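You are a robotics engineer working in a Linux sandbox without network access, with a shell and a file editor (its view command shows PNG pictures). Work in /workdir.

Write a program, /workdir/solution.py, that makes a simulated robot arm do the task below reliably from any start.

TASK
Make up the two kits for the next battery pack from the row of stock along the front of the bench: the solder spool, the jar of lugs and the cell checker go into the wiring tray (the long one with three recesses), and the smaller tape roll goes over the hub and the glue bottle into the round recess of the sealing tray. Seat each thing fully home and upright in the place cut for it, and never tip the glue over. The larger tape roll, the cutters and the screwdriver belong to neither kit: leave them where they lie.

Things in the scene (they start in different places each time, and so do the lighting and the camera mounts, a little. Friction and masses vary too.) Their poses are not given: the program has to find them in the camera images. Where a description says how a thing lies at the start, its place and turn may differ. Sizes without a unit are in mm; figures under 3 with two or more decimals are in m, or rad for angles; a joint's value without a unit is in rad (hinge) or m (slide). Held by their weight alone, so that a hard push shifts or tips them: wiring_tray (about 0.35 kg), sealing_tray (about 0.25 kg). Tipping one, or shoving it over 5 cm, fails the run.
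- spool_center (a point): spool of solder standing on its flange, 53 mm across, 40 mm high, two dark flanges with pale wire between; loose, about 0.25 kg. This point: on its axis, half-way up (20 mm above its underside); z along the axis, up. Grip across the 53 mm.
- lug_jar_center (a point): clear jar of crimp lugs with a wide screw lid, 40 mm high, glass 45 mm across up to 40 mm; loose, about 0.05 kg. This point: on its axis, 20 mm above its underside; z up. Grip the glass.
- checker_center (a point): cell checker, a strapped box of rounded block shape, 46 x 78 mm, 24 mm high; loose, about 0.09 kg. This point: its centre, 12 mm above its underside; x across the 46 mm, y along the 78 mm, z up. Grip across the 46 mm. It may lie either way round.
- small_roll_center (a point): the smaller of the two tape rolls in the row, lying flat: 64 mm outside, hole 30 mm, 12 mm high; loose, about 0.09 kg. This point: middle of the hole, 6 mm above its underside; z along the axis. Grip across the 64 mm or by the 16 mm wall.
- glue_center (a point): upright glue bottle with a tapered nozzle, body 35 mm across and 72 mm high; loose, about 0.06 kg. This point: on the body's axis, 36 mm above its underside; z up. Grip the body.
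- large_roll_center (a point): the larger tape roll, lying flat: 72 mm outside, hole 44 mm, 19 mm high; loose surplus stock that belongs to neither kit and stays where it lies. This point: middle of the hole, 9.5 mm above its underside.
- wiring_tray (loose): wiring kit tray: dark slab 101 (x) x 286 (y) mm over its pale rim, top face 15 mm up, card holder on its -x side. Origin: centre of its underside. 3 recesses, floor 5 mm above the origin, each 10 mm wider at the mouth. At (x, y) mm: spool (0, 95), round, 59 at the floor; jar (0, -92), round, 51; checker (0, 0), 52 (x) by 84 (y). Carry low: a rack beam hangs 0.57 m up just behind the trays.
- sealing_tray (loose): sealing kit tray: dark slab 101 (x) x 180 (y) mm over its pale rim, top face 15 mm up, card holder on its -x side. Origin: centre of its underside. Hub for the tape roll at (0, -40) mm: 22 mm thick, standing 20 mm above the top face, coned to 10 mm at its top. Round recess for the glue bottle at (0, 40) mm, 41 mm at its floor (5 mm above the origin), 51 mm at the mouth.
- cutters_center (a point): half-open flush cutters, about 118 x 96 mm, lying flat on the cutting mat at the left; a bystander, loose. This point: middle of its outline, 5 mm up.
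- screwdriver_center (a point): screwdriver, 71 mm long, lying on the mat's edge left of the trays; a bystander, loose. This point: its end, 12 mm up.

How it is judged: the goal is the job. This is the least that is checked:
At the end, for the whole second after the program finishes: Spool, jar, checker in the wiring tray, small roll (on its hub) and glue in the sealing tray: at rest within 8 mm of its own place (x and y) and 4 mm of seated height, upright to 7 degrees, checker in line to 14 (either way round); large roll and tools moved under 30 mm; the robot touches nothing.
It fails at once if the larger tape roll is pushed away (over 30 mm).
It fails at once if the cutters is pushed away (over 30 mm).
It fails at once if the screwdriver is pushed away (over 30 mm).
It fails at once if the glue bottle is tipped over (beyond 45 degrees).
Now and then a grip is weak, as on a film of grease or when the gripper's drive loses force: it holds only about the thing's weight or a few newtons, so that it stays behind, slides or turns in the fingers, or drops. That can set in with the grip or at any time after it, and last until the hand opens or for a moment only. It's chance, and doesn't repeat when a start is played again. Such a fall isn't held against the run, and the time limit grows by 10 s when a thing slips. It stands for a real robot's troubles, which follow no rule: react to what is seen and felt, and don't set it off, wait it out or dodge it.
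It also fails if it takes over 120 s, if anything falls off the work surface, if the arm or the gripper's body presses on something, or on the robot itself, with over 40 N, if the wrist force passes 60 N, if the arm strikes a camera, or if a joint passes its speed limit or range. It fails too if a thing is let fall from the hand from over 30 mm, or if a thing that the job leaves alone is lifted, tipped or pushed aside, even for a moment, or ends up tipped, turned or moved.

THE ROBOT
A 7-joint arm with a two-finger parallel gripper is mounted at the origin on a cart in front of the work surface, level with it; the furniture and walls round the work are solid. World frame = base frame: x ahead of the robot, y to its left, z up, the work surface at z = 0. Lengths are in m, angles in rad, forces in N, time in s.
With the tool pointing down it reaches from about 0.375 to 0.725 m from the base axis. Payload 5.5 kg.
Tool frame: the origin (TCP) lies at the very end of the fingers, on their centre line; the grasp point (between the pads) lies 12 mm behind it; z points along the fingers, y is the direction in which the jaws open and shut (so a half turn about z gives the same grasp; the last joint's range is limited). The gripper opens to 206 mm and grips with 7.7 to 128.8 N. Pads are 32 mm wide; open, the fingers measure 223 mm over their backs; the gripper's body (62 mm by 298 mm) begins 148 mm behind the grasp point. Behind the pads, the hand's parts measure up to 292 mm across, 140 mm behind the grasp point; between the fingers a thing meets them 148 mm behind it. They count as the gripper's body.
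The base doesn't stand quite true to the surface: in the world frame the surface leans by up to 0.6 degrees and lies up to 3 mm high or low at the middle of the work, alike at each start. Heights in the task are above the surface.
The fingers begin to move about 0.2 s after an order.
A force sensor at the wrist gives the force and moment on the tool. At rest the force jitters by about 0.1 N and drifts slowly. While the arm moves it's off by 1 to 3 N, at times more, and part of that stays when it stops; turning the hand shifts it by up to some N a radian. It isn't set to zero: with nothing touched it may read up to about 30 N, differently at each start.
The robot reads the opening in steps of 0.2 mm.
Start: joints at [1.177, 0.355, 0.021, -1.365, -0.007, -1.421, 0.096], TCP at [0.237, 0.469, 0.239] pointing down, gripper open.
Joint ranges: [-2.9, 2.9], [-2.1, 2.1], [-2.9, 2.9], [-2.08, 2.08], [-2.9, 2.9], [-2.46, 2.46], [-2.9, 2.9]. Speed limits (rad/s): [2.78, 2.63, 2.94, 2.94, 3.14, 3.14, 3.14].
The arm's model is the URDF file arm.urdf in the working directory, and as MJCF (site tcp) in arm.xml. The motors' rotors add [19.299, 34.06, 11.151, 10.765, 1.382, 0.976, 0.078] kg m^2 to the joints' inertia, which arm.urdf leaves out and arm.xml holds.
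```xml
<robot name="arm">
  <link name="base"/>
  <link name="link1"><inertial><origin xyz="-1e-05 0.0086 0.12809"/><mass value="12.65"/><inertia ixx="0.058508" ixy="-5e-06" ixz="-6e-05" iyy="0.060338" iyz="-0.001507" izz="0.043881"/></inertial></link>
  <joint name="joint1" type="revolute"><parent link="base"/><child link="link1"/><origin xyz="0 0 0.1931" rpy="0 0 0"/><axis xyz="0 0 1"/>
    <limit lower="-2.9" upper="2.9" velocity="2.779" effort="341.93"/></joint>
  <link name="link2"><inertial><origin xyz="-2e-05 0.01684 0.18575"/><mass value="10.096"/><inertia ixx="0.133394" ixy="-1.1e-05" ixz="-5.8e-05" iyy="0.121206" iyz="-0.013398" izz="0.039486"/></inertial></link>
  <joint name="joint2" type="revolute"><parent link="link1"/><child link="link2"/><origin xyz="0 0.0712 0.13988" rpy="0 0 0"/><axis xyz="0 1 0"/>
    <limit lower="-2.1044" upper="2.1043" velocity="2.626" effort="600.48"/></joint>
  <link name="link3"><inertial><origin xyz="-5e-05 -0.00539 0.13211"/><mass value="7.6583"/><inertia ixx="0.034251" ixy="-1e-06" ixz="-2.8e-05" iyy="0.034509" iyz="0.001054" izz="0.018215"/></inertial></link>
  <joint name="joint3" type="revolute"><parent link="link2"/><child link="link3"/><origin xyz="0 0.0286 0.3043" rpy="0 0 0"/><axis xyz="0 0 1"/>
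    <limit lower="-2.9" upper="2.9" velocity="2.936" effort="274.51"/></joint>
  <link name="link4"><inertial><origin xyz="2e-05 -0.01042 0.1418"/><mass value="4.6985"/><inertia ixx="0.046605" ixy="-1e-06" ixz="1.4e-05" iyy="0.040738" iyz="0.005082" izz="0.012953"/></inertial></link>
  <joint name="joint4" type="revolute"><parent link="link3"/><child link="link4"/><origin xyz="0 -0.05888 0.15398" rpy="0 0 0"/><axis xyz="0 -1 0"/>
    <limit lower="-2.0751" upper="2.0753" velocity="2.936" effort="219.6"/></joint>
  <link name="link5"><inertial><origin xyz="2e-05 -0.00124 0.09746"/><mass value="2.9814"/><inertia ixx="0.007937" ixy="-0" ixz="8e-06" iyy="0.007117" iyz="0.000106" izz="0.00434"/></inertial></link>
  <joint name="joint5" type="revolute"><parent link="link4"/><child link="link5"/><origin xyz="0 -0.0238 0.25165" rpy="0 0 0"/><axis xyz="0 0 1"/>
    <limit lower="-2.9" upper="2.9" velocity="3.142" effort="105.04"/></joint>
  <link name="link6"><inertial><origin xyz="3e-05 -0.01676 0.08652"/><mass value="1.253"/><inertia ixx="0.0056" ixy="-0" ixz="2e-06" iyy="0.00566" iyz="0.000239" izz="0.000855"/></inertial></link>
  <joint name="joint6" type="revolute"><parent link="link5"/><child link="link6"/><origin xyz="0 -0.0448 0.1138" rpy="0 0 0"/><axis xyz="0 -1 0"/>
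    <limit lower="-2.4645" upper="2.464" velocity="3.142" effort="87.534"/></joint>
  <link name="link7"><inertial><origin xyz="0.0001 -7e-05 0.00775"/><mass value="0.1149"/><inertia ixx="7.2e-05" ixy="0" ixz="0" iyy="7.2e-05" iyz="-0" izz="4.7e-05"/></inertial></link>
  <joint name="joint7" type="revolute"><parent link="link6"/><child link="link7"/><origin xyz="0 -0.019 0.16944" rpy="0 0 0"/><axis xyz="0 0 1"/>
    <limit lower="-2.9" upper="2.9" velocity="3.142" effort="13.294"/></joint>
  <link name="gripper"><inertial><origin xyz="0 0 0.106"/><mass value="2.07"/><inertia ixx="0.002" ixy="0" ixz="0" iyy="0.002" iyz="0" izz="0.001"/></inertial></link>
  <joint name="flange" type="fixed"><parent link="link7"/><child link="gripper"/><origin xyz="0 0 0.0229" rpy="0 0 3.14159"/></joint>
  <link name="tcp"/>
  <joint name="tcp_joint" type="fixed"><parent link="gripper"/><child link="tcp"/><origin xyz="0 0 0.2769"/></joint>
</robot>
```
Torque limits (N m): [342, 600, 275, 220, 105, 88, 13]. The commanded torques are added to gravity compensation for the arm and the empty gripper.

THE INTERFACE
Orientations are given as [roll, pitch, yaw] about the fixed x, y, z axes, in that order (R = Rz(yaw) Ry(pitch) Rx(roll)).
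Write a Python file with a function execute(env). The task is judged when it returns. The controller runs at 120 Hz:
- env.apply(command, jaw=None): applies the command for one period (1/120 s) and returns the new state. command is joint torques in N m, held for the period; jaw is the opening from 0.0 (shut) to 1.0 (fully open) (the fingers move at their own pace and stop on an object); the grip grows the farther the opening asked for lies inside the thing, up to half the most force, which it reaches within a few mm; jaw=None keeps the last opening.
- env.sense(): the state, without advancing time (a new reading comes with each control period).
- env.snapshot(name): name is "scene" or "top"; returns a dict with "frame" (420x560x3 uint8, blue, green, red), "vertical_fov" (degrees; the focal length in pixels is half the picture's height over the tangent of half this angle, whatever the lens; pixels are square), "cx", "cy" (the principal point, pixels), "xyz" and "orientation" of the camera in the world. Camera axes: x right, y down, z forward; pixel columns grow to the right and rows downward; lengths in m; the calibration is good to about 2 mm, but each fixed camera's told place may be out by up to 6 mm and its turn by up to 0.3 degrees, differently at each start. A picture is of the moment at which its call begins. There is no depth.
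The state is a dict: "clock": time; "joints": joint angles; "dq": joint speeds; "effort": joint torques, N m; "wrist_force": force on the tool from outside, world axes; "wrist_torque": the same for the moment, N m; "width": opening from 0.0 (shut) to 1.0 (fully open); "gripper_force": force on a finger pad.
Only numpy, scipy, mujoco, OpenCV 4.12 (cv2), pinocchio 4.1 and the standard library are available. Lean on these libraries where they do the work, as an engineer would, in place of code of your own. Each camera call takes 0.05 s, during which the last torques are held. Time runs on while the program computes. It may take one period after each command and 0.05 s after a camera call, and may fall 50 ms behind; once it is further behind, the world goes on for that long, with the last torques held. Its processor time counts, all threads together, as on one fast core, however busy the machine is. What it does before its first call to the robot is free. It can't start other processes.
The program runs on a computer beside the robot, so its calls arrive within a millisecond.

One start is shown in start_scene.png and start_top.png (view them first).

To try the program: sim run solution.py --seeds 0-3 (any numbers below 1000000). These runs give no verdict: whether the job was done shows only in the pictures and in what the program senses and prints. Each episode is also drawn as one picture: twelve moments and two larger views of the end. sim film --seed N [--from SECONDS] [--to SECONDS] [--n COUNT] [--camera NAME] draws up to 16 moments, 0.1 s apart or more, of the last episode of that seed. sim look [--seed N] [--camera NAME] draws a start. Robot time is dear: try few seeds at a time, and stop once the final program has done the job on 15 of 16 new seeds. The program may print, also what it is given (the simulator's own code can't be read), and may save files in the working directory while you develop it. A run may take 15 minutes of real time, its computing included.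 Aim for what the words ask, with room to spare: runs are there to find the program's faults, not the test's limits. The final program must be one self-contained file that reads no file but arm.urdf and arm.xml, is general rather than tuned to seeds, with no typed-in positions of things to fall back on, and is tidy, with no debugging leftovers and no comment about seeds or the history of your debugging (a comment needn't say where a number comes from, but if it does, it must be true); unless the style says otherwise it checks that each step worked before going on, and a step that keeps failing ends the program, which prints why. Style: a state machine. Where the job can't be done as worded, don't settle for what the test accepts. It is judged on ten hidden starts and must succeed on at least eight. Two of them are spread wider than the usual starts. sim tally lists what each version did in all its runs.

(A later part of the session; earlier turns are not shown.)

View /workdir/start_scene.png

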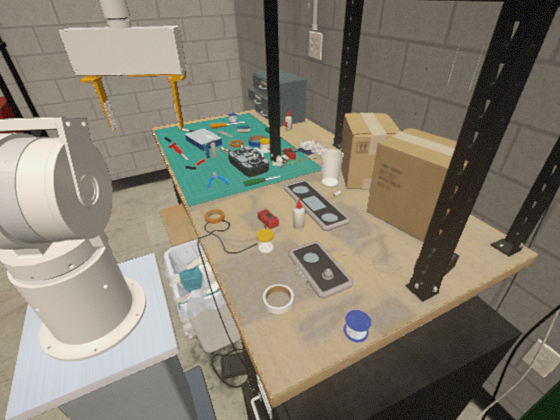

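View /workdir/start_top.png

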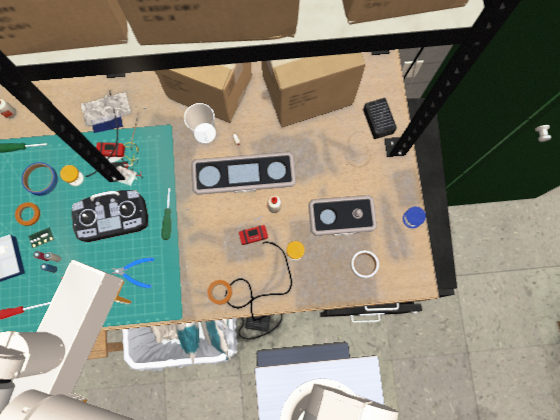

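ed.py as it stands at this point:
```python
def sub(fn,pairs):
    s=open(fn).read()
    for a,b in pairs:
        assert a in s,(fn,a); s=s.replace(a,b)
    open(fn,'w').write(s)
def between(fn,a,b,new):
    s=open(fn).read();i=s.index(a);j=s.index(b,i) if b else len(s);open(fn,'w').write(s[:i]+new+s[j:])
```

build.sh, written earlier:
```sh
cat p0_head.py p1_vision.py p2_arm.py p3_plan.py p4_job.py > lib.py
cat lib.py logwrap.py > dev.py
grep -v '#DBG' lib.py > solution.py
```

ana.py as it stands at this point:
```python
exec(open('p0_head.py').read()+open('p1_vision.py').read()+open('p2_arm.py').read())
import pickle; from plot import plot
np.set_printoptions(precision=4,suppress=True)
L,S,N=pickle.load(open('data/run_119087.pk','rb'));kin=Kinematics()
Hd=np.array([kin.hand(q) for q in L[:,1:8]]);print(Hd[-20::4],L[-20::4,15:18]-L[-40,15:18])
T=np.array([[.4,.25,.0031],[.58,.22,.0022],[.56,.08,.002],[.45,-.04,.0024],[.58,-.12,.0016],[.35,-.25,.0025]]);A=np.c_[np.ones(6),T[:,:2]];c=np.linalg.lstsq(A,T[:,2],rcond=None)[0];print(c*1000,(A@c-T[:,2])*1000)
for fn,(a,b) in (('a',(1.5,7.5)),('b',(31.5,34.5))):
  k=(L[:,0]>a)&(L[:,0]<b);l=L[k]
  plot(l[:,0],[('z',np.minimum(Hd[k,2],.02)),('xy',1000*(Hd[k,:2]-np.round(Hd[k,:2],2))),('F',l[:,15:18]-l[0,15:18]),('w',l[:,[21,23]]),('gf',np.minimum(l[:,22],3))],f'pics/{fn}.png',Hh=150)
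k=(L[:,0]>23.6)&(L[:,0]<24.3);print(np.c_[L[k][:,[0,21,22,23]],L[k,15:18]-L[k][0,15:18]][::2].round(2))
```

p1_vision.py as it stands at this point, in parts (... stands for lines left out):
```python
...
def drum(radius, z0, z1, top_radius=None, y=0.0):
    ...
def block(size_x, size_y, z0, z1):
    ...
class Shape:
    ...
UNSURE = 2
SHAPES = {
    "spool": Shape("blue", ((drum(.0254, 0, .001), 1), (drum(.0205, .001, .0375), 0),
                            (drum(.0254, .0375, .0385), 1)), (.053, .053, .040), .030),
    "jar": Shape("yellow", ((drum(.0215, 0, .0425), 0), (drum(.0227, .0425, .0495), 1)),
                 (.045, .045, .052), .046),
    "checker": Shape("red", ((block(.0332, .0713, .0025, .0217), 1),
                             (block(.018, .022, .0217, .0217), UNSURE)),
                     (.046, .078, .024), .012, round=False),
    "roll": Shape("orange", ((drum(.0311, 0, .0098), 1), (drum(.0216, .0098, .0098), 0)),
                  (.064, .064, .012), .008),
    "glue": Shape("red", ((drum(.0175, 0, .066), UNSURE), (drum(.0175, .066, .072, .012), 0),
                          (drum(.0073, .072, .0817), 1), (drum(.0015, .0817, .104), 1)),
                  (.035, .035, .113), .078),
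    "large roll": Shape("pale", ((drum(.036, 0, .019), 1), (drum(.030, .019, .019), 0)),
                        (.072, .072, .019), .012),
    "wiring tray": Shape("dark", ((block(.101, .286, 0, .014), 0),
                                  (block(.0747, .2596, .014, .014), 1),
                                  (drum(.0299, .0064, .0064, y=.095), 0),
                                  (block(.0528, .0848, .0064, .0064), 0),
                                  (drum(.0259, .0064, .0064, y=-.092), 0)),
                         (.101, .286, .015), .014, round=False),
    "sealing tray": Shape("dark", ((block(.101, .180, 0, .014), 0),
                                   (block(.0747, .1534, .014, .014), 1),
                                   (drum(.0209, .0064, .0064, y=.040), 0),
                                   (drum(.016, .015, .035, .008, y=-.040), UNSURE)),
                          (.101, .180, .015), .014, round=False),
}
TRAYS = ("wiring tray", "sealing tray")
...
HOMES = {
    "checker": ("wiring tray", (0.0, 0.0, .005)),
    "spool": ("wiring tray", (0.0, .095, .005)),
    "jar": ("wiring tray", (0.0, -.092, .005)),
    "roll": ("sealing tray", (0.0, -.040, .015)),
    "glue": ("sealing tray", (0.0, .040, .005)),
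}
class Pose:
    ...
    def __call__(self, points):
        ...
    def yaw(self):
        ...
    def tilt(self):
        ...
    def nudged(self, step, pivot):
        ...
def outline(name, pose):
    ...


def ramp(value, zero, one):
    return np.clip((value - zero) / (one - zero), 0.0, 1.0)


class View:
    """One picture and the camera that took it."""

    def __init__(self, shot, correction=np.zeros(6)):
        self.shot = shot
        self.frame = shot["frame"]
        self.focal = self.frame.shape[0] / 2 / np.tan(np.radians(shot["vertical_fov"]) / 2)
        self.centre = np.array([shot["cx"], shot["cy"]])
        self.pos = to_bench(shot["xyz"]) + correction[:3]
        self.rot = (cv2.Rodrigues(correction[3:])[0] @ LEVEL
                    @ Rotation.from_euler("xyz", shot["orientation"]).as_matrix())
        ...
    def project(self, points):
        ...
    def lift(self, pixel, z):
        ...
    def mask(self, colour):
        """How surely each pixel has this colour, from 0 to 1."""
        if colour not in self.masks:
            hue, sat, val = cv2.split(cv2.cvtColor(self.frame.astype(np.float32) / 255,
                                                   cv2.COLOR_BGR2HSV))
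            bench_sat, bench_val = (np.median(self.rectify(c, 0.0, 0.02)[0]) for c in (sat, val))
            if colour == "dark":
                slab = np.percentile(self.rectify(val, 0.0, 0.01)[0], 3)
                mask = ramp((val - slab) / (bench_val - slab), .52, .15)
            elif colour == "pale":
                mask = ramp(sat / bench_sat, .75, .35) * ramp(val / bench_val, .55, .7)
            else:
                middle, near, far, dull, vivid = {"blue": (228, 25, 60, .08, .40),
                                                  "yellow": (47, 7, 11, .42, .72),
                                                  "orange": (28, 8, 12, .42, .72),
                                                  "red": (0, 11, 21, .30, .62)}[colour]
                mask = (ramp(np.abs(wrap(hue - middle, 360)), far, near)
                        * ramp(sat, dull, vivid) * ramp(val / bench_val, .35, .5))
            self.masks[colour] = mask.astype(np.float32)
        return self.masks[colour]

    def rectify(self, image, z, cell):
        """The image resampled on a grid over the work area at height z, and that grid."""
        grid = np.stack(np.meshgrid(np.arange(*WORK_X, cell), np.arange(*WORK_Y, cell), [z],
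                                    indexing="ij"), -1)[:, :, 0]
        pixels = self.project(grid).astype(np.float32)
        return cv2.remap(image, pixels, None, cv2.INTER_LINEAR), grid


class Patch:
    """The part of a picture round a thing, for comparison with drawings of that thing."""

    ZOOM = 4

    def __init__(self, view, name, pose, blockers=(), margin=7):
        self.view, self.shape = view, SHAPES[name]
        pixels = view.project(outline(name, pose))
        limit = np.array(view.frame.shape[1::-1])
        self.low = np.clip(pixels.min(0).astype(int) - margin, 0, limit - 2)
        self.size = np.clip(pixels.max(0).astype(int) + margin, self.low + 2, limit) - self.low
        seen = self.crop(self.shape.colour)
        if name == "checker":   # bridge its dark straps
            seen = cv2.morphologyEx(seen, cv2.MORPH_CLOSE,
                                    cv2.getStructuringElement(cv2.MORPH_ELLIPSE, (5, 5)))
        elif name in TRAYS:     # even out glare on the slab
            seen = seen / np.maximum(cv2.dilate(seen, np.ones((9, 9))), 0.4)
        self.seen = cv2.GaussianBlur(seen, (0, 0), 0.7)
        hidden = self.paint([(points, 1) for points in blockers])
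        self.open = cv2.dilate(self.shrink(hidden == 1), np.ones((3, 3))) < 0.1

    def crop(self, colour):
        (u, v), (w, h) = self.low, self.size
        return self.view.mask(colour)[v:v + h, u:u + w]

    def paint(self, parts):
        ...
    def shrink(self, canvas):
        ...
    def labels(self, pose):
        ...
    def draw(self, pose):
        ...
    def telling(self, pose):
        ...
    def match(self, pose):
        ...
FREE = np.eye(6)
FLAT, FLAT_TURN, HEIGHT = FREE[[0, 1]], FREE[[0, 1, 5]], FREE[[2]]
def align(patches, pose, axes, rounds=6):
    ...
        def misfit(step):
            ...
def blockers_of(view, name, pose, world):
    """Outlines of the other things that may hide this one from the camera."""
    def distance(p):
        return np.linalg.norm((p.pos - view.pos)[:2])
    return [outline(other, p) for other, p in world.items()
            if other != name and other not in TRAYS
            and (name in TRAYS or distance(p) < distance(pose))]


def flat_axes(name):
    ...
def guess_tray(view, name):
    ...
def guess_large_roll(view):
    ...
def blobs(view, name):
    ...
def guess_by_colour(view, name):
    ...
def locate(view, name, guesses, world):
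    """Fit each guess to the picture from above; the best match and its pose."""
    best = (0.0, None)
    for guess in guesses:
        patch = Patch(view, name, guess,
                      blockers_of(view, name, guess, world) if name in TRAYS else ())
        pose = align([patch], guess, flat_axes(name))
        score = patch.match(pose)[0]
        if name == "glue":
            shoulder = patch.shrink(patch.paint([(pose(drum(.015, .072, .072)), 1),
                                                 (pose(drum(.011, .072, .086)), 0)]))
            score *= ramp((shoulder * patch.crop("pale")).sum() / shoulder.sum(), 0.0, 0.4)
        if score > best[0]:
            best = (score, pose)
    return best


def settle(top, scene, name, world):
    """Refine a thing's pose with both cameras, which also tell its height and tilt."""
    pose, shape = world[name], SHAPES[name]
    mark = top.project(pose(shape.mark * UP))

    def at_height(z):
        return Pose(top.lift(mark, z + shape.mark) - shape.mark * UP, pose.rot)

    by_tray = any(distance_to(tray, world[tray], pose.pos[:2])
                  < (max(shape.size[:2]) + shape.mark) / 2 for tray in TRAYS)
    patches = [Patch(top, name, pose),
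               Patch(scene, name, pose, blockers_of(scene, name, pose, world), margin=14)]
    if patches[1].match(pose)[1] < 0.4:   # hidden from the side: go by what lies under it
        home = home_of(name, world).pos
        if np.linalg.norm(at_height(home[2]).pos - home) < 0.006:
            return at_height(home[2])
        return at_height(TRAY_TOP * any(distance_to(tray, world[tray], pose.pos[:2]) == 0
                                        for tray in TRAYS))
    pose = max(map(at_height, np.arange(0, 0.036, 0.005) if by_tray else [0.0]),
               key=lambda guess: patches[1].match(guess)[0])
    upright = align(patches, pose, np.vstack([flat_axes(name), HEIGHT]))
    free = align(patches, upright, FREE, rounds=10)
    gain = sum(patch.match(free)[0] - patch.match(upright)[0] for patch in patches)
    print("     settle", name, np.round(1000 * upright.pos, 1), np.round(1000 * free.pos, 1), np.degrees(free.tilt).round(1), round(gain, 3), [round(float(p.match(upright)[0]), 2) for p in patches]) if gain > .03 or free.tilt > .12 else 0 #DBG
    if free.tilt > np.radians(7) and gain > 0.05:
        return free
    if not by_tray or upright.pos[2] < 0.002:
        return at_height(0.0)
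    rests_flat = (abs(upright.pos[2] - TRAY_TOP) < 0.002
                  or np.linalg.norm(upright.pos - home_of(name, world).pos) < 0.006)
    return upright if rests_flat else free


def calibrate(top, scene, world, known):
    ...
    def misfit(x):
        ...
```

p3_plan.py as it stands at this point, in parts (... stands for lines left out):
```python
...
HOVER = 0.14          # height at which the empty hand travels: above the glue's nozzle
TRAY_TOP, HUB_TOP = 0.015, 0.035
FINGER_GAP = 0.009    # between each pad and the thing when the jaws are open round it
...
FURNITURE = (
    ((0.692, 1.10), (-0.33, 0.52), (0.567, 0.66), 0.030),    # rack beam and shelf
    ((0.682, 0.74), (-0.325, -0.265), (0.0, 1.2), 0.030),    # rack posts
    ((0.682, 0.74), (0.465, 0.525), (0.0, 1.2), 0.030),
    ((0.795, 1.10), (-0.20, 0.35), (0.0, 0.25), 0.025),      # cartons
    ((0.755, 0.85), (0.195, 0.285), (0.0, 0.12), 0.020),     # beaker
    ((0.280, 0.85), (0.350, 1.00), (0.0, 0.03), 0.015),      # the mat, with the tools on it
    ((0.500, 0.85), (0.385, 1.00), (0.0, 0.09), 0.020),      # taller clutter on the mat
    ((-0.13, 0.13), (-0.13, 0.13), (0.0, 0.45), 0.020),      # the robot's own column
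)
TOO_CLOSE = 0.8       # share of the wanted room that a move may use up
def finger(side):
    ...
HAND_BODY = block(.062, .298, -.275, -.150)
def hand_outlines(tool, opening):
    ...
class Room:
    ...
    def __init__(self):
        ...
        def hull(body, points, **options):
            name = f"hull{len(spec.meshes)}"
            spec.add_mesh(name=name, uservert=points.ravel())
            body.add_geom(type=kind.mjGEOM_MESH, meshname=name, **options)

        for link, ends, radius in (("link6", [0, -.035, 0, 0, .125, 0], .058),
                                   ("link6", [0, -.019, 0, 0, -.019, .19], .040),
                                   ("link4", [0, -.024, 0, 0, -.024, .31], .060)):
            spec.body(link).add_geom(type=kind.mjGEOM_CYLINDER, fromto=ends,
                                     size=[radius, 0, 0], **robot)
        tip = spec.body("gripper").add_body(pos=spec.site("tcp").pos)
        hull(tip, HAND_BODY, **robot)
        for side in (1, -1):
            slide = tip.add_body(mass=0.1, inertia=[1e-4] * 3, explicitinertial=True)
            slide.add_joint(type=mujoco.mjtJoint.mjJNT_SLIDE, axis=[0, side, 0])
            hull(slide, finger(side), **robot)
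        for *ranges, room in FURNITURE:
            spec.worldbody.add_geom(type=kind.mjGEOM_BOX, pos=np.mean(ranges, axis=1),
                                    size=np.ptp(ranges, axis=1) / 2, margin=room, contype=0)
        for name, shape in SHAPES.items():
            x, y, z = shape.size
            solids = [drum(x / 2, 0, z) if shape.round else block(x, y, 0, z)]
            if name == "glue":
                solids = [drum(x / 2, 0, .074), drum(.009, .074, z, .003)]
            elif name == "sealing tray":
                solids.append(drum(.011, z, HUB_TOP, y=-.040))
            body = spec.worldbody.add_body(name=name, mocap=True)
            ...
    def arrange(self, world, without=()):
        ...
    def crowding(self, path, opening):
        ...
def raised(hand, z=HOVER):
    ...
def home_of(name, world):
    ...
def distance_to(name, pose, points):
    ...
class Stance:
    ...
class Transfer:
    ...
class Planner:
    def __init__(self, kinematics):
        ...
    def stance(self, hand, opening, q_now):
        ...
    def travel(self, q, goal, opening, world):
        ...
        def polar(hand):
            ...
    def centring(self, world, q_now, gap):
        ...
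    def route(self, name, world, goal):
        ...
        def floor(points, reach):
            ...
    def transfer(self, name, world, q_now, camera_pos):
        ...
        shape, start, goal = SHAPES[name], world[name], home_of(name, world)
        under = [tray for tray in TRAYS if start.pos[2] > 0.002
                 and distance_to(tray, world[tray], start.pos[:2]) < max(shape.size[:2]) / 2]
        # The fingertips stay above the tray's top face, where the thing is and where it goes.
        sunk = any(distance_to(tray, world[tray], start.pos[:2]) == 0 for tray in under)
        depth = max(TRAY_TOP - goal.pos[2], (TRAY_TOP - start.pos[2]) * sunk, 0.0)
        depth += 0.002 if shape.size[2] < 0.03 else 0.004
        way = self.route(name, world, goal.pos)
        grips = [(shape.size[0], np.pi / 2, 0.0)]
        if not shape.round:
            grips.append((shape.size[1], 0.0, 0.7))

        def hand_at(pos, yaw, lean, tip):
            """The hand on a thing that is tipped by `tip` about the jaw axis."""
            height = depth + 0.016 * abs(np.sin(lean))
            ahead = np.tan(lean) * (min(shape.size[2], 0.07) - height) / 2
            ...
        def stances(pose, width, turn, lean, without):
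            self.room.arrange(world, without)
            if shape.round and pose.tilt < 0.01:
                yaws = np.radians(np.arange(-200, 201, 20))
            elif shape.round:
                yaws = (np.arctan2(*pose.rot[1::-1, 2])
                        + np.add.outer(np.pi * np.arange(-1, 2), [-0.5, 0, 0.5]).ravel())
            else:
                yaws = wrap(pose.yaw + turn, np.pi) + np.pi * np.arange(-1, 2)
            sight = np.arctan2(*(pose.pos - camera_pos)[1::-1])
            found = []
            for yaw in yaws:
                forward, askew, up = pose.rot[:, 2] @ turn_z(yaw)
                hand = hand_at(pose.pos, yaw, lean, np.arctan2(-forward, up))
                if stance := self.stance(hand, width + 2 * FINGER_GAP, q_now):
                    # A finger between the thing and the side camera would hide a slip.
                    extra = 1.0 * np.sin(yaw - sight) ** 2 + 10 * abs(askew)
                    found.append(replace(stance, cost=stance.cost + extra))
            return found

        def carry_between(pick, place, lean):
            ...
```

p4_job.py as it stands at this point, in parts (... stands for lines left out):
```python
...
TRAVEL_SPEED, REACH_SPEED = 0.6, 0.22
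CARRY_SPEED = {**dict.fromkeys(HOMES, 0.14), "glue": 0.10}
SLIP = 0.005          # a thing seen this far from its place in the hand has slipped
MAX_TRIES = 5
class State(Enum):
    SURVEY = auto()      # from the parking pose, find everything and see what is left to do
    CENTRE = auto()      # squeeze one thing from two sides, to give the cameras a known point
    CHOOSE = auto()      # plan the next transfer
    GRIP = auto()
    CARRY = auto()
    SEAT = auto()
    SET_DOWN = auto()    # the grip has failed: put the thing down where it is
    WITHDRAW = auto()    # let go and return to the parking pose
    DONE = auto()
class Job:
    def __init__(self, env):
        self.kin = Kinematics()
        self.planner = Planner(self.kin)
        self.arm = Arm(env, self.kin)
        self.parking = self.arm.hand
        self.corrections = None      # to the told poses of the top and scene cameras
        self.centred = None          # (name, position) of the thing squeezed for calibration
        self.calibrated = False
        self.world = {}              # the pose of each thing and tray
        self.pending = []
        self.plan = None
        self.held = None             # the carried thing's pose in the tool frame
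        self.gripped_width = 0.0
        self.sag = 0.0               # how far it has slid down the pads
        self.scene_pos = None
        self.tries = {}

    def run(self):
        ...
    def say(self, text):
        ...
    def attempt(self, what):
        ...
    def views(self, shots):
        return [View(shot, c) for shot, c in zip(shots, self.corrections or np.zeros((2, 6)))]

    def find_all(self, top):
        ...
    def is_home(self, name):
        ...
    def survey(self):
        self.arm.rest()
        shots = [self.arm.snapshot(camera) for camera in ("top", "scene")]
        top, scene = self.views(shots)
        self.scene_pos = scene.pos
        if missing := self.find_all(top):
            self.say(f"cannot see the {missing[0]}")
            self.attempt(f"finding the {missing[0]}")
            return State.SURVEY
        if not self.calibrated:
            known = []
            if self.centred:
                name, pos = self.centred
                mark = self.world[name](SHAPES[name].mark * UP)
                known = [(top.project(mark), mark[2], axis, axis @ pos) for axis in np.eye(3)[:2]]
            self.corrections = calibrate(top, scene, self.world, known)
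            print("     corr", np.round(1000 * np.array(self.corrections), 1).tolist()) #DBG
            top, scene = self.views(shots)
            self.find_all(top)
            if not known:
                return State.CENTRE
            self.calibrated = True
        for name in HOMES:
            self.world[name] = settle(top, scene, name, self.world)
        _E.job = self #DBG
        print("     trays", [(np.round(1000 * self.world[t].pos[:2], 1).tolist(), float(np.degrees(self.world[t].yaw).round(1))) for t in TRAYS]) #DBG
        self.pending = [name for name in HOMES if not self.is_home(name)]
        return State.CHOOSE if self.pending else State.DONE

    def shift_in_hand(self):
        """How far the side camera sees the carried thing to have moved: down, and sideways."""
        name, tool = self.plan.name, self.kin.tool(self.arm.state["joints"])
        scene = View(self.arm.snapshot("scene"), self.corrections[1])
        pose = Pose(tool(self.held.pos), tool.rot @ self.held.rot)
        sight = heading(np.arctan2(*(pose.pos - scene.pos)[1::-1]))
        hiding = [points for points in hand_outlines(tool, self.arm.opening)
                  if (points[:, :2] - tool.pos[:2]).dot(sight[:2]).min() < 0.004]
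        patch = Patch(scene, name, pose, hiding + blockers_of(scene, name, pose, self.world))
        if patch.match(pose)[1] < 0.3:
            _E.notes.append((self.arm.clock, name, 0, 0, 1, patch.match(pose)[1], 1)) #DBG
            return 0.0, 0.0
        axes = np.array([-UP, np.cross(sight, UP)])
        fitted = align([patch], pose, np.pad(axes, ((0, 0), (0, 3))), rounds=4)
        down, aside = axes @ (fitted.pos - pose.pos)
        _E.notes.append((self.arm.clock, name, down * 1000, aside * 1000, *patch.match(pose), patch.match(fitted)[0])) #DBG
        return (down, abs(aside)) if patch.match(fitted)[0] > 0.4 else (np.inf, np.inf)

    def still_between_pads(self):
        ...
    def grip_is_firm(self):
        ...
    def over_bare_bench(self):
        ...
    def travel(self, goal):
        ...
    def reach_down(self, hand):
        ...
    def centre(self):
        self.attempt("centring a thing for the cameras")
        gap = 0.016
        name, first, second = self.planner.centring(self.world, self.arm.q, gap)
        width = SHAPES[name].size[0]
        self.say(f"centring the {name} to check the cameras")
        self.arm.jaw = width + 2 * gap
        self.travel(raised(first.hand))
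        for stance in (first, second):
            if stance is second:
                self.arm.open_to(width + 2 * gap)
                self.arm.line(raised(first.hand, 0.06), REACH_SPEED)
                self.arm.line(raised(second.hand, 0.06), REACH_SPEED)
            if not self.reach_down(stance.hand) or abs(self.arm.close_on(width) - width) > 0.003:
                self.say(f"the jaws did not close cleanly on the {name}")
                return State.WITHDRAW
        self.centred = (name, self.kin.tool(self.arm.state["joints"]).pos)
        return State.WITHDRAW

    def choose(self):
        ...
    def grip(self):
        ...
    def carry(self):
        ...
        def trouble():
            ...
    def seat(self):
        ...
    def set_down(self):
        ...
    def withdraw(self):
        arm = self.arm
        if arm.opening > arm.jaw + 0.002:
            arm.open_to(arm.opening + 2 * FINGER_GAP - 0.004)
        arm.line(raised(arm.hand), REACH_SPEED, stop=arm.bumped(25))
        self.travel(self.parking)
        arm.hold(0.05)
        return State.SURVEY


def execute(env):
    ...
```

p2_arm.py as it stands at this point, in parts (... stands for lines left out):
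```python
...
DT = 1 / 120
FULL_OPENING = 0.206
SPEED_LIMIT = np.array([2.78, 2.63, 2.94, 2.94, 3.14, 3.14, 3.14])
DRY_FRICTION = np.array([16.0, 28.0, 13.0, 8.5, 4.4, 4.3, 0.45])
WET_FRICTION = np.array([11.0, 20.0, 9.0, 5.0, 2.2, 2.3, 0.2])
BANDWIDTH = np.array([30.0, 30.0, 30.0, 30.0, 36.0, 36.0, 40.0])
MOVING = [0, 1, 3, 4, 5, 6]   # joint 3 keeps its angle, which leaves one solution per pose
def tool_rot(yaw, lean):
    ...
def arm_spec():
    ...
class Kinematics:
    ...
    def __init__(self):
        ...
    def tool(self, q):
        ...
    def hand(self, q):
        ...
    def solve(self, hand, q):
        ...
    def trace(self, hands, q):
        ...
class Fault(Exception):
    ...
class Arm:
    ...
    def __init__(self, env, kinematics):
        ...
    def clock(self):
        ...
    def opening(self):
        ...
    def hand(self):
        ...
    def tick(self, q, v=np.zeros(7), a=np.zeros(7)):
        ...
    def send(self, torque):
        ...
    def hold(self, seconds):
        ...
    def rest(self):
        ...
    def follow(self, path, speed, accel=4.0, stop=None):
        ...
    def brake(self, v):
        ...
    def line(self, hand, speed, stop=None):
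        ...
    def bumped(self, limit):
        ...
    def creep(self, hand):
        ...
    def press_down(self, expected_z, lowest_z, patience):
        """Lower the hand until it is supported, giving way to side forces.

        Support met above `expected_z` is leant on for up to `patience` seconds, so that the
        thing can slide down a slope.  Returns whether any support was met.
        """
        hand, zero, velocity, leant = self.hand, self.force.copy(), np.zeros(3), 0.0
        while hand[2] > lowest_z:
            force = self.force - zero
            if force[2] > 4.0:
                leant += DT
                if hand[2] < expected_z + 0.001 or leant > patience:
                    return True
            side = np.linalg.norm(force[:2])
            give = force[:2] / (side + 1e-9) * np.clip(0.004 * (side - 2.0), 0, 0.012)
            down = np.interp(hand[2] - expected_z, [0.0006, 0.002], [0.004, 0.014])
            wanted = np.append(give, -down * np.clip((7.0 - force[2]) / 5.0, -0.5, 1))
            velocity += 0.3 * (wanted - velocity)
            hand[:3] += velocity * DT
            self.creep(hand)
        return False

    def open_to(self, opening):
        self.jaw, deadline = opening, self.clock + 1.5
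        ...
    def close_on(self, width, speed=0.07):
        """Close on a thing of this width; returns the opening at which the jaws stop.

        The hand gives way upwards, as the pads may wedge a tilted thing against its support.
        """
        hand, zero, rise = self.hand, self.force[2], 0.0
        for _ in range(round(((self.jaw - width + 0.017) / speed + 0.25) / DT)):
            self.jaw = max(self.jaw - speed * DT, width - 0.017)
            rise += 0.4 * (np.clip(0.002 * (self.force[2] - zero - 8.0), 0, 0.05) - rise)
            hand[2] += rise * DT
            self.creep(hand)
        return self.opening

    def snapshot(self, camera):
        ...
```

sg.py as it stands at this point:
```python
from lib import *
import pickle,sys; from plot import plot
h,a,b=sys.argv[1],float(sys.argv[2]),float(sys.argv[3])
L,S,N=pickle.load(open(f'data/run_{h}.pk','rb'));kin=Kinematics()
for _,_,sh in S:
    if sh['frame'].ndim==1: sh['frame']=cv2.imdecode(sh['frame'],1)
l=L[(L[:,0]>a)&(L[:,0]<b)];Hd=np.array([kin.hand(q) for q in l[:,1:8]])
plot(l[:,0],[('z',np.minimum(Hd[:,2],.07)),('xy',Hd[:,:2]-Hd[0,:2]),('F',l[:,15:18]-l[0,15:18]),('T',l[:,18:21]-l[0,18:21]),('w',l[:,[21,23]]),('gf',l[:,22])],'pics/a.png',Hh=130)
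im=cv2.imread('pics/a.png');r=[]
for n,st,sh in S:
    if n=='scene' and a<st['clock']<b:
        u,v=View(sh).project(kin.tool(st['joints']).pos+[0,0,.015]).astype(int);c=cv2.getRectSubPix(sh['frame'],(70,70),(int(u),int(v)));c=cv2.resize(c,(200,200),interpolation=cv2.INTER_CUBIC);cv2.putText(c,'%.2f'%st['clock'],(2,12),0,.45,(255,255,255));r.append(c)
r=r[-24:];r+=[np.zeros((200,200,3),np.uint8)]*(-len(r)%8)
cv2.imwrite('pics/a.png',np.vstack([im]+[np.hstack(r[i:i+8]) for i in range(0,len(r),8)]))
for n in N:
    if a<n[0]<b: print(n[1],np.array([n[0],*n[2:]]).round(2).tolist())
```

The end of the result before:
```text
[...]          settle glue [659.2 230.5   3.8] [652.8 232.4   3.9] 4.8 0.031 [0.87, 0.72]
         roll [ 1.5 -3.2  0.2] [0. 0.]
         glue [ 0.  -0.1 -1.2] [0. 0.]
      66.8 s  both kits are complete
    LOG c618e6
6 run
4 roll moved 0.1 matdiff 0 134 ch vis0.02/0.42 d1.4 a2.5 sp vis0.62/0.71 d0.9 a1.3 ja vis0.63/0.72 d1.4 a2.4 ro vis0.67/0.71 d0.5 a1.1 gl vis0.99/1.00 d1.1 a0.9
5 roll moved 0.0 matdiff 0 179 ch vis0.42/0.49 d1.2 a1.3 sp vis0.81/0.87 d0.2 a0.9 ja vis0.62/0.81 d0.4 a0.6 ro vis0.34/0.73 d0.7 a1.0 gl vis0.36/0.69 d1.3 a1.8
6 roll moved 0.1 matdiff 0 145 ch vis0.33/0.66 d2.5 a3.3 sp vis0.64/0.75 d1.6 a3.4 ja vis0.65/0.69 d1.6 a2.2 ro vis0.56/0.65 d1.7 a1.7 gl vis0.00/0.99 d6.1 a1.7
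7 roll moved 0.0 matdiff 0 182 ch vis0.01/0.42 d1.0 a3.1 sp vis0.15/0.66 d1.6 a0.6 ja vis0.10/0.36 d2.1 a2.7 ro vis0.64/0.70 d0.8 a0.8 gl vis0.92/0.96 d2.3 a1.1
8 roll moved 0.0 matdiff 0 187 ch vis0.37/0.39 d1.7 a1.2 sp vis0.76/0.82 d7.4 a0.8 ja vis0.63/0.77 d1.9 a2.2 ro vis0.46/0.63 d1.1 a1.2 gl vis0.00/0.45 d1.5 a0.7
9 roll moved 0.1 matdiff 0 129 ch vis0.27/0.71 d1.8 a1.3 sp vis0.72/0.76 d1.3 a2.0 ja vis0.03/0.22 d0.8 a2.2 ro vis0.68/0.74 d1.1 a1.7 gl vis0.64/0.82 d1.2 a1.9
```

```bash
cd /workdir; python3 sg.py c618e6 49 55 >/dev/null; cp pics/a.png pics/b.png; python3 sg.py df10ac 61.5 63.2; cp pics/a.png pics/c.png;  python3 sg.py 79c299 68 69.7;python3 -c "
import cv2,numpy as np
cv2.imwrite('pics/a.png',np.vstack([cv2.imread('pics/c.png')[780:],cv2.imread('pics/a.png')[780:],cv2.resize(cv2.imread('pics/end.png'),(1600,472))]))"
```

View /workdir/pics/a.png

View /workdir/pics/b.png

```text
glue [61.78, 0.74, -1.33, 0.75, 0.99, 0.85]
glue [61.98, 0.37, -1.2, 0.76, 0.99, 0.84]
glue [62.17, 0.03, -1.34, 0.77, 1.0, 0.84]
glue [62.35, -0.35, -1.01, 0.76, 1.0, 0.8]
glue [62.53, -0.99, -0.56, 0.49, 1.0, 0.48]
glue [62.72, -6.09, 1.29, 0.38, 0.99, 0.35]
glue [62.85, -5.99, 1.23, 0.4, 1.0, 0.37]
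glue [68.06, -1.55, 0.23, 0.78, 0.93, 0.81]
glue [68.24, -1.13, 0.26, 0.75, 0.96, 0.77]
glue [68.42, -2.28, -0.43, 0.69, 0.96, 0.71]
glue [68.61, -1.67, -1.12, 0.74, 0.96, 0.83]
glue [68.79, -0.15, -0.2, 0.74, 0.97, 0.73]
glue [68.97, 0.75, -0.0, 0.67, 0.97, 0.69]
glue [69.16, -0.5, 1.01, 0.73, 0.97, 0.77]
glue [69.34, -1.69, 0.4, 0.5, 0.97, 0.5]
glue [69.53, -2.29, 1.12, 0.44, 0.99, 0.37]
glue [69.64, -1.92, 1.02, 0.46, 0.99, 0.4]
```

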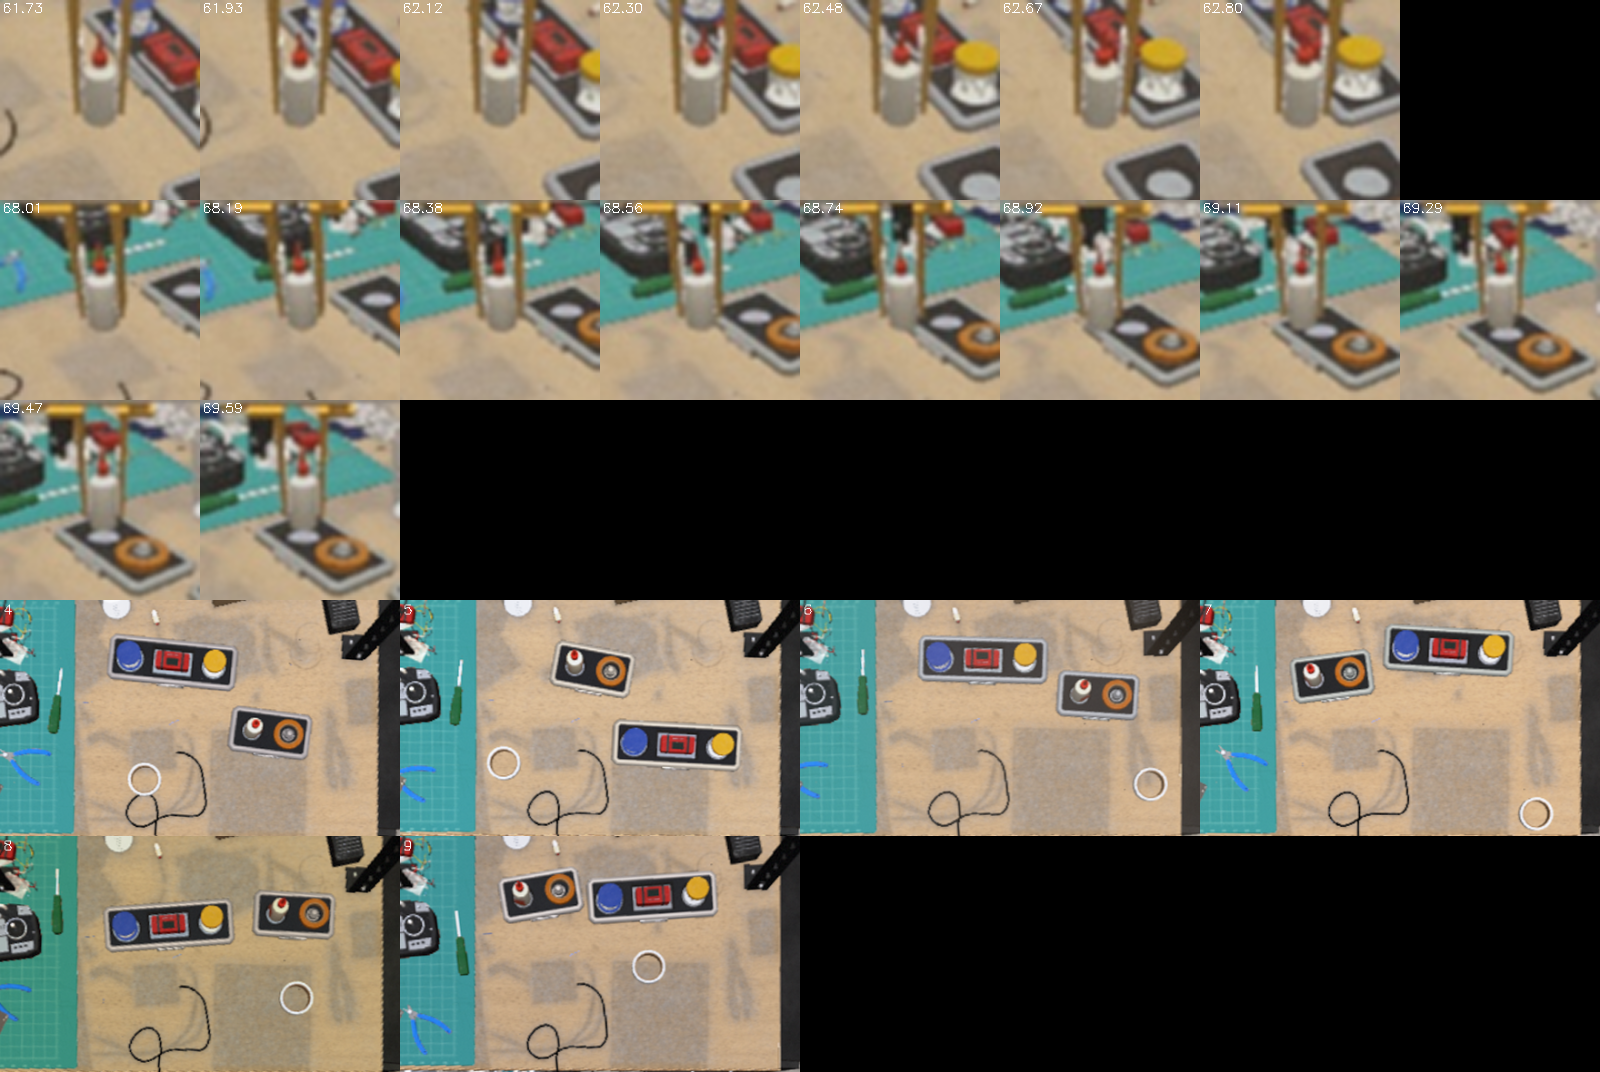

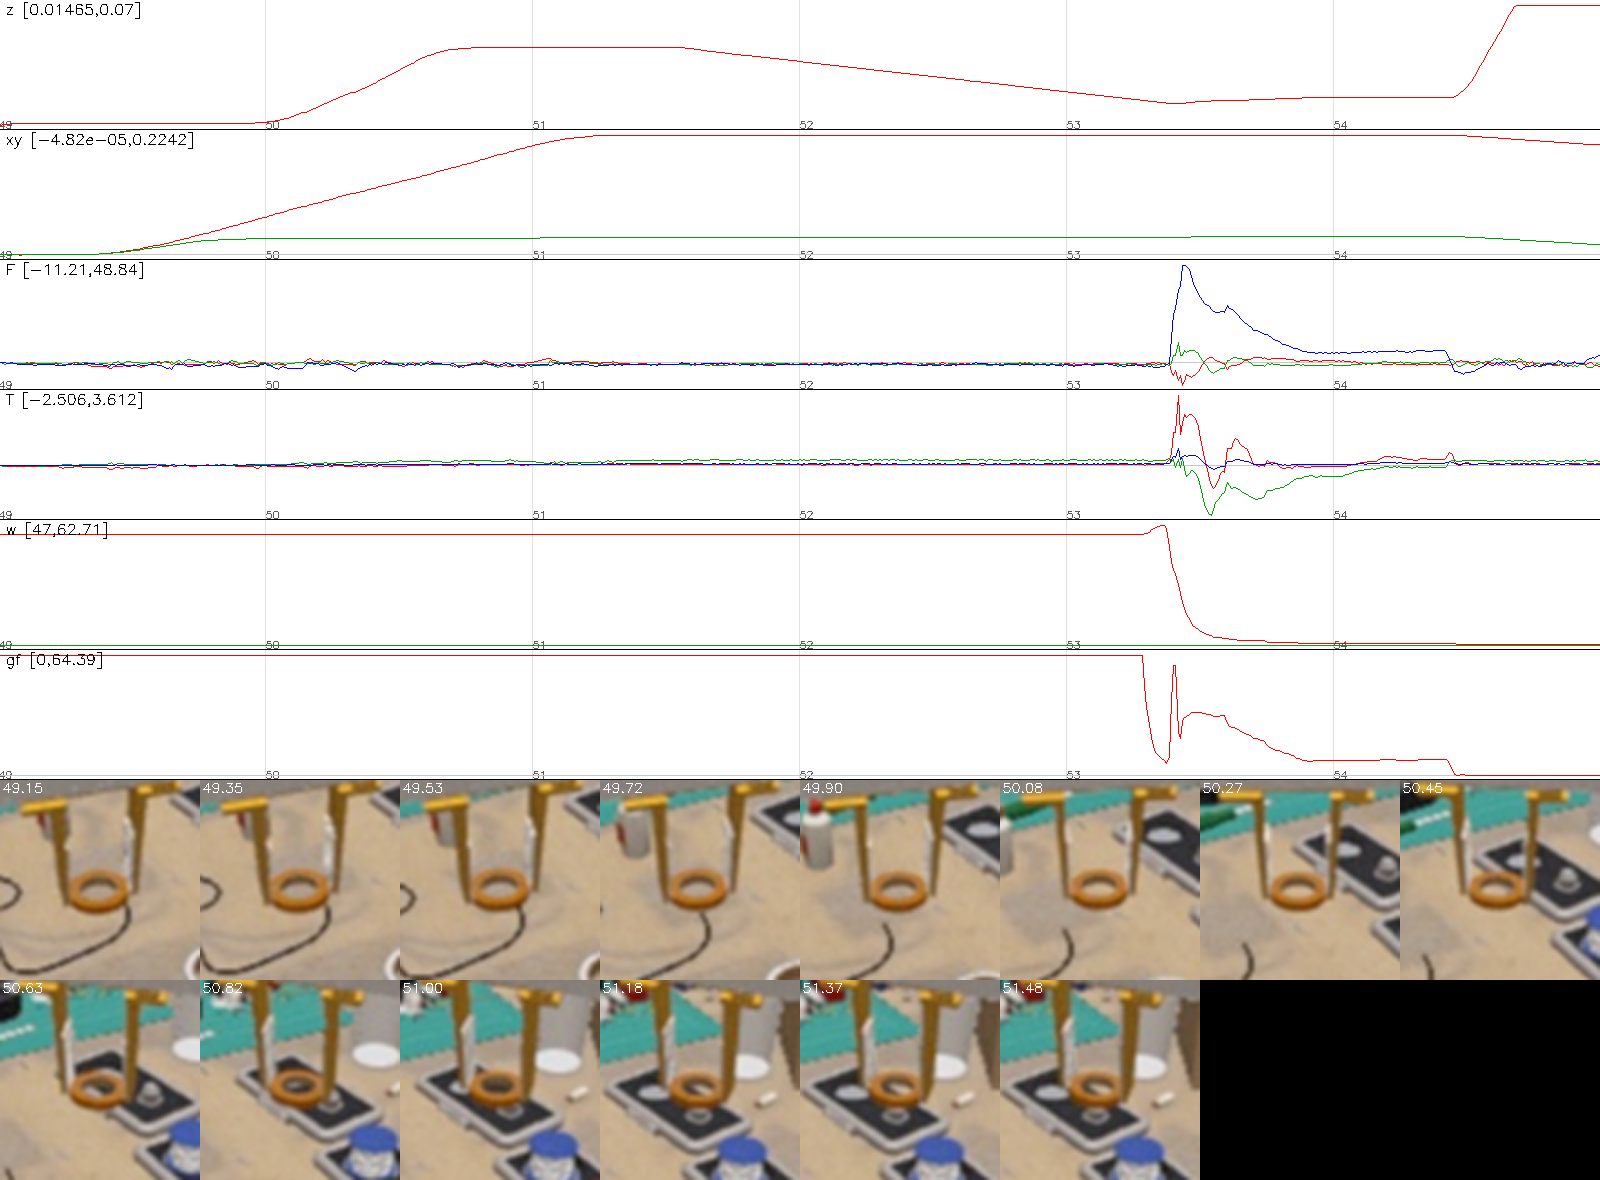

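```bash
cd /workdir; python3 - <<'E'
from ed import *
sub('p1_vision.py',[
('TRAYS = (','''# The glue's cap alone says little about its tilt, so its whole outline is fitted as well.
WHOLE_BOTTLE = replace(SHAPES["glue"], colour="pale or red",
                       parts=((drum(.0165, .002, .066), 1), (drum(.0165, .066, .072, .011), 1),
                              *SHAPES["glue"].parts[2:]))
TRAYS = ('''),
('''    """One picture and the camera that took it."""

    def __init__(self, shot, correction=np.zeros(6)):
        self.shot = shot
''','''    """One picture and the camera that took it; `backdrop` is the same view without the stock."""

    def __init__(self, shot, correction=np.zeros(6), backdrop=None):
        self.shot, self.correction, self.backdrop = shot, correction, backdrop
'''),
('''        if colour not in self.masks:
''','''        if colour == "pale or red":
            return np.minimum(self.mask("pale") + self.mask("red"), 1)
        if colour not in self.masks:
'''),
('''    def rectify(''','''    def without_stock(self, world):
        """This view with the things to be moved painted over in the colour of the bench."""
        frame = self.frame.copy()
        bench = np.median(self.rectify(frame, 0.0, 0.02)[0], axis=(0, 1)).tolist()
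        for name in HOMES:
            hull = cv2.convexHull(self.project(outline(name, world[name])).astype(np.int32))
            cv2.fillConvexPoly(frame, hull, bench)
            cv2.polylines(frame, [hull], True, bench, 7)
        return View({**self.shot, "frame": frame}, self.correction)

    def rectify('''),
("blockers=(), margin=7):\n        self.view, self.shape = view, SHAPES[name]","blockers=(), margin=7, shape=None):\n        self.view, self.shape = view, shape or SHAPES[name]"),
("seen = self.crop(self.shape.colour)","seen = self.crop(view.mask(self.shape.colour))"),
("""        hidden = self.paint([(points, 1) for points in blockers])
        self.open = cv2.dilate(self.shrink(hidden == 1), np.ones((3, 3))) < 0.1

    def crop(self, colour):
        (u, v), (w, h) = self.low, self.size
        return self.view.mask(colour)[v:v + h, u:u + w]
""","""        hidden = self.shrink(self.paint([(points, 1) for points in blockers]))
        if view.backdrop and name in HOMES:   # a thing cannot be seen against its own colour
            hidden += self.crop(view.backdrop.mask(self.shape.colour)) > 0.4
        self.open = cv2.dilate(hidden, np.ones((3, 3))) < 0.1

    def crop(self, image):
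        (u, v), (w, h) = self.low, self.size
        return image[v:v + h, u:u + w]
"""),
('patch.crop("pale")','patch.crop(view.mask("pale"))'),
('''that may hide this one from the camera."""''','''that may hide this one, or be mistaken for it."""'''),
("""            and (name in TRAYS or distance(p) < distance(pose))]""","""            and (name in TRAYS or distance(p) < distance(pose)
                 or SHAPES[other].colour == SHAPES[name].colour)]"""),
("""    free = align(patches, upright, FREE, rounds=10)
""","""    if name == "glue":
        others = [outline(other, p) for other, p in world.items() if other not in (name, *TRAYS)]
        patches += [Patch(view, name, upright, others, 14, WHOLE_BOTTLE) for view in (top, scene)]
    free = align(patches, upright, FREE, rounds=14)
"""),
("if free.tilt > np.radians(7) and gain > 0.05:","if free.tilt > np.radians(7) and gain > 0.025 * len(patches):"),
("if gain > .03 or free.tilt > .12 else","if gain > .04 or free.tilt > .1 else"),
])
sub('p4_job.py',[("""        return [View(shot, c) for shot, c in zip(shots, self.corrections or np.zeros((2, 6)))]""","""        return list(map(View, shots, self.corrections, self.backdrops))"""),
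("        self.corrections = None      # to the told poses of the top and scene cameras\n","        self.corrections = np.zeros((2, 6))   # to the told poses of the top and scene cameras\n        self.backdrops = (None, None)\n"),
("""            self.calibrated = True
""","""            self.calibrated = True
            self.backdrops = [view.without_stock(self.world) for view in (top, scene)]
            top, scene = self.views(shots)
"""),
('self.corrections[1])','self.corrections[1], self.backdrops[1])'),
("""        if arm.opening > arm.jaw + 0.002:
            arm.open_to(arm.opening + 2 * FINGER_GAP - 0.004)
""","""        arm.open_to(max(arm.jaw, self.gripped_width + 0.014))
        self.gripped_width = 0.0
"""),
("""            if not self.reach_down(stance.hand) or abs(self.arm.close_on(width) - width) > 0.003:
""","""            if self.reach_down(stance.hand):
                self.gripped_width = self.arm.close_on(width)
            if abs(self.arm.opening - width) > 0.0035:
"""),
])
sub('p2_arm.py',[("""            self.creep(hand)
        return self.opening
""","""            self.creep(hand)
        # Full grip, but little travel left for the jaws to snap through should the thing slip.
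        self.jaw = max(self.jaw, self.opening - 0.005)
        return self.opening
"""),
("""            wanted = np.append(give, -down * np.clip((7.0 - force[2]) / 5.0, -0.5, 1))
""","""            wanted = np.append(give, np.interp(force[2], [2, 7, 12, 30], [-down, 0, 0.002, 0.04]))
""")])
sub('p3_plan.py',[("1.0 * np.sin(yaw - sight) ** 2 + 10","watch * np.sin(yaw - sight) ** 2 + 10"),("        way = self.route(name, world, goal.pos)\n","        way = self.route(name, world, goal.pos)\n        watch = 2.0 if name == \"glue\" else 1.0\n")])
E
sh build.sh
cat > replay.py <<'E'
import lib,pickle,sys
from lib import *
np.set_printoptions(suppress=True)
class E: notes=[]
lib._E=E
for h in sys.argv[1:]:
    L,S,N=pickle.load(open(f'data/run_{h}.pk','rb'))
    g=L[:,22];k=(L[:,23]<L[:,21]-3)&(np.roll(L[:,23],40)<L[:,21]-3)&(np.roll(g,3)>60)&(g<55)&(np.roll(g,1)>=55)
    print(h,'gf dips',[(round(float(L[i,0]),1),round(float(g[i:i+60].min()),1),int((g[i:i+100]<55).sum())) for i in np.where(k)[0]])
    sv=[[dict(x[2],frame=cv2.imdecode(x[2]['frame'],1)) for x in S[i:i+2]] for i,x in enumerate(S) if x[0]=='top']
    j=Job.__new__(Job);j.corrections=np.zeros((2,6));j.backdrops=(None,None);j.world={}
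    for _ in range(2):
        t,s=j.views(sv[1]);j.find_all(t);j.corrections=calibrate(t,s,j.world,[])
    t,s=j.views(sv[1]);j.find_all(t);j.backdrops=[v.without_stock(j.world) for v in (t,s)]
    for x in sv[1:]:
        t,s=j.views(x);m=j.find_all(t)
        if m: print('missing',m);continue
        for n in HOMES: j.world[n]=settle(t,s,n,j.world)
E
python3 replay.py b2ed8b 9af8ba df10ac 79c299 412a32 c618e6
```

```text
b2ed8b gf dips [(14.2, 21.1, 100)]
     settle glue [543.6  80.2  -0.7] [549.8  84.    2.1] 6.8 -0.111 [0.88, 0.8, 0.61, 0.44]
     settle glue [543.6  80.3  -0.5] [549.8  84.2   2.2] 7.1 -0.16 [0.88, 0.8, 0.61, 0.45]
     settle glue [543.6  80.2  -0.7] [549.5  84.4   2. ] 6.9 -0.149 [0.88, 0.78, 0.62, 0.45]
     settle glue [543.6  80.3  -0.5] [549.9  84.3   2. ] 7.3 -0.161 [0.88, 0.8, 0.62, 0.44]
     settle glue [543.6  80.3  -0.6] [549.6  84.5   2.1] 7.1 -0.144 [0.88, 0.79, 0.62, 0.44]
     settle glue [543.6  80.3  -0.6] [549.9  84.3   2. ] 7.1 -0.134 [0.88, 0.79, 0.62, 0.43]
9af8ba gf dips []
     settle glue [578.2 241.5  -0.8] [591.2 248.8   9.6] 15.6 -0.341 [0.89, 0.74, 0.5, 0.27]
     settle glue [578.2 241.5  -0.7] [590.4 248.4   9.6] 14.8 -0.338 [0.89, 0.74, 0.51, 0.27]
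     settle glue [578.2 241.6  -0.7] [591.4 248.7  10.9] 16.0 -0.393 [0.88, 0.74, 0.51, 0.26]
     settle glue [578.3 241.6  -0.9] [590.4 247.8  10.9] 14.9 -0.364 [0.88, 0.74, 0.51, 0.27]
     settle glue [578.2 241.5  -0.8] [591.7 247.4   9.6] 15.3 -0.329 [0.89, 0.74, 0.51, 0.27]
     settle glue [657.7 117.3   4.6] [672.9 119.6   4.7] 12.1 -0.174 [0.84, 0.81, 0.55, 0.44]
df10ac gf dips []
     settle glue [553.6  55.   -0.2] [559.6  57.1   0.4] 5.8 -0.082 [0.89, 0.78, 0.59, 0.43]
     settle checker [671.4 102.2   6.5] [672.6 102.4   6.7] 5.8 0.016 [0.89, 0.9]
79c299 gf dips []
     settle glue [629.5 250.8   4.1] [624.4 247.    3.5] 4.3 0.071 [0.86, 0.72, 0.74, 0.63]
412a32 gf dips [(13.7, 12.0, 100), (34.8, 14.8, 11)]
     settle glue [470.6  58.8  -0.7] [482.4  60.8   2.6] 9.9 -0.139 [0.88, 0.75, 0.34, 0.19]
     settle glue [470.5  58.8  -0.5] [482.3  60.1   2.3] 9.8 -0.163 [0.88, 0.77, 0.34, 0.19]
     settle glue [470.5  58.7  -0.7] [482.1  59.5   1.9] 9.6 -0.2 [0.88, 0.77, 0.34, 0.2]
     settle glue [470.5  58.7  -0.5] [483.9  59.3   2.3] 10.6 -0.081 [0.88, 0.75, 0.34, 0.19]
     settle glue [470.6  58.7  -0.7] [482.6  60.6   2.7] 10.1 -0.165 [0.88, 0.77, 0.34, 0.2]
     settle glue [470.6  58.7  -0.7] [480.6  60.2   2.1] 8.6 -0.18 [0.88, 0.76, 0.34, 0.2]
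c618e6 gf dips [(53.3, 6.0, 98)]
     settle glue [455.9 265.9  -1.5] [457.6 271.6   2.3] 6.8 -0.153 [0.88, 0.71, 0.65, 0.43]
     settle glue [455.9 265.9  -1.7] [457.8 271.8   1.4] 6.7 -0.134 [0.88, 0.72, 0.65, 0.46]
     settle glue [455.9 265.9  -1.7] [458.  271.9   1.8] 7.0 -0.176 [0.88, 0.72, 0.65, 0.45]
     settle glue [455.9 265.9  -1.6] [457.2 271.5   1.8] 6.4 -0.123 [0.88, 0.72, 0.65, 0.46]
     settle glue [455.9 265.9  -1.6] [457.9 271.7   1.9] 6.8 -0.138 [0.88, 0.72, 0.65, 0.47]
     settle glue [660.3 231.3   3.7] [654.  231.    3.7] 4.3 0.051 [0.87, 0.72, 0.78, 0.57]
```

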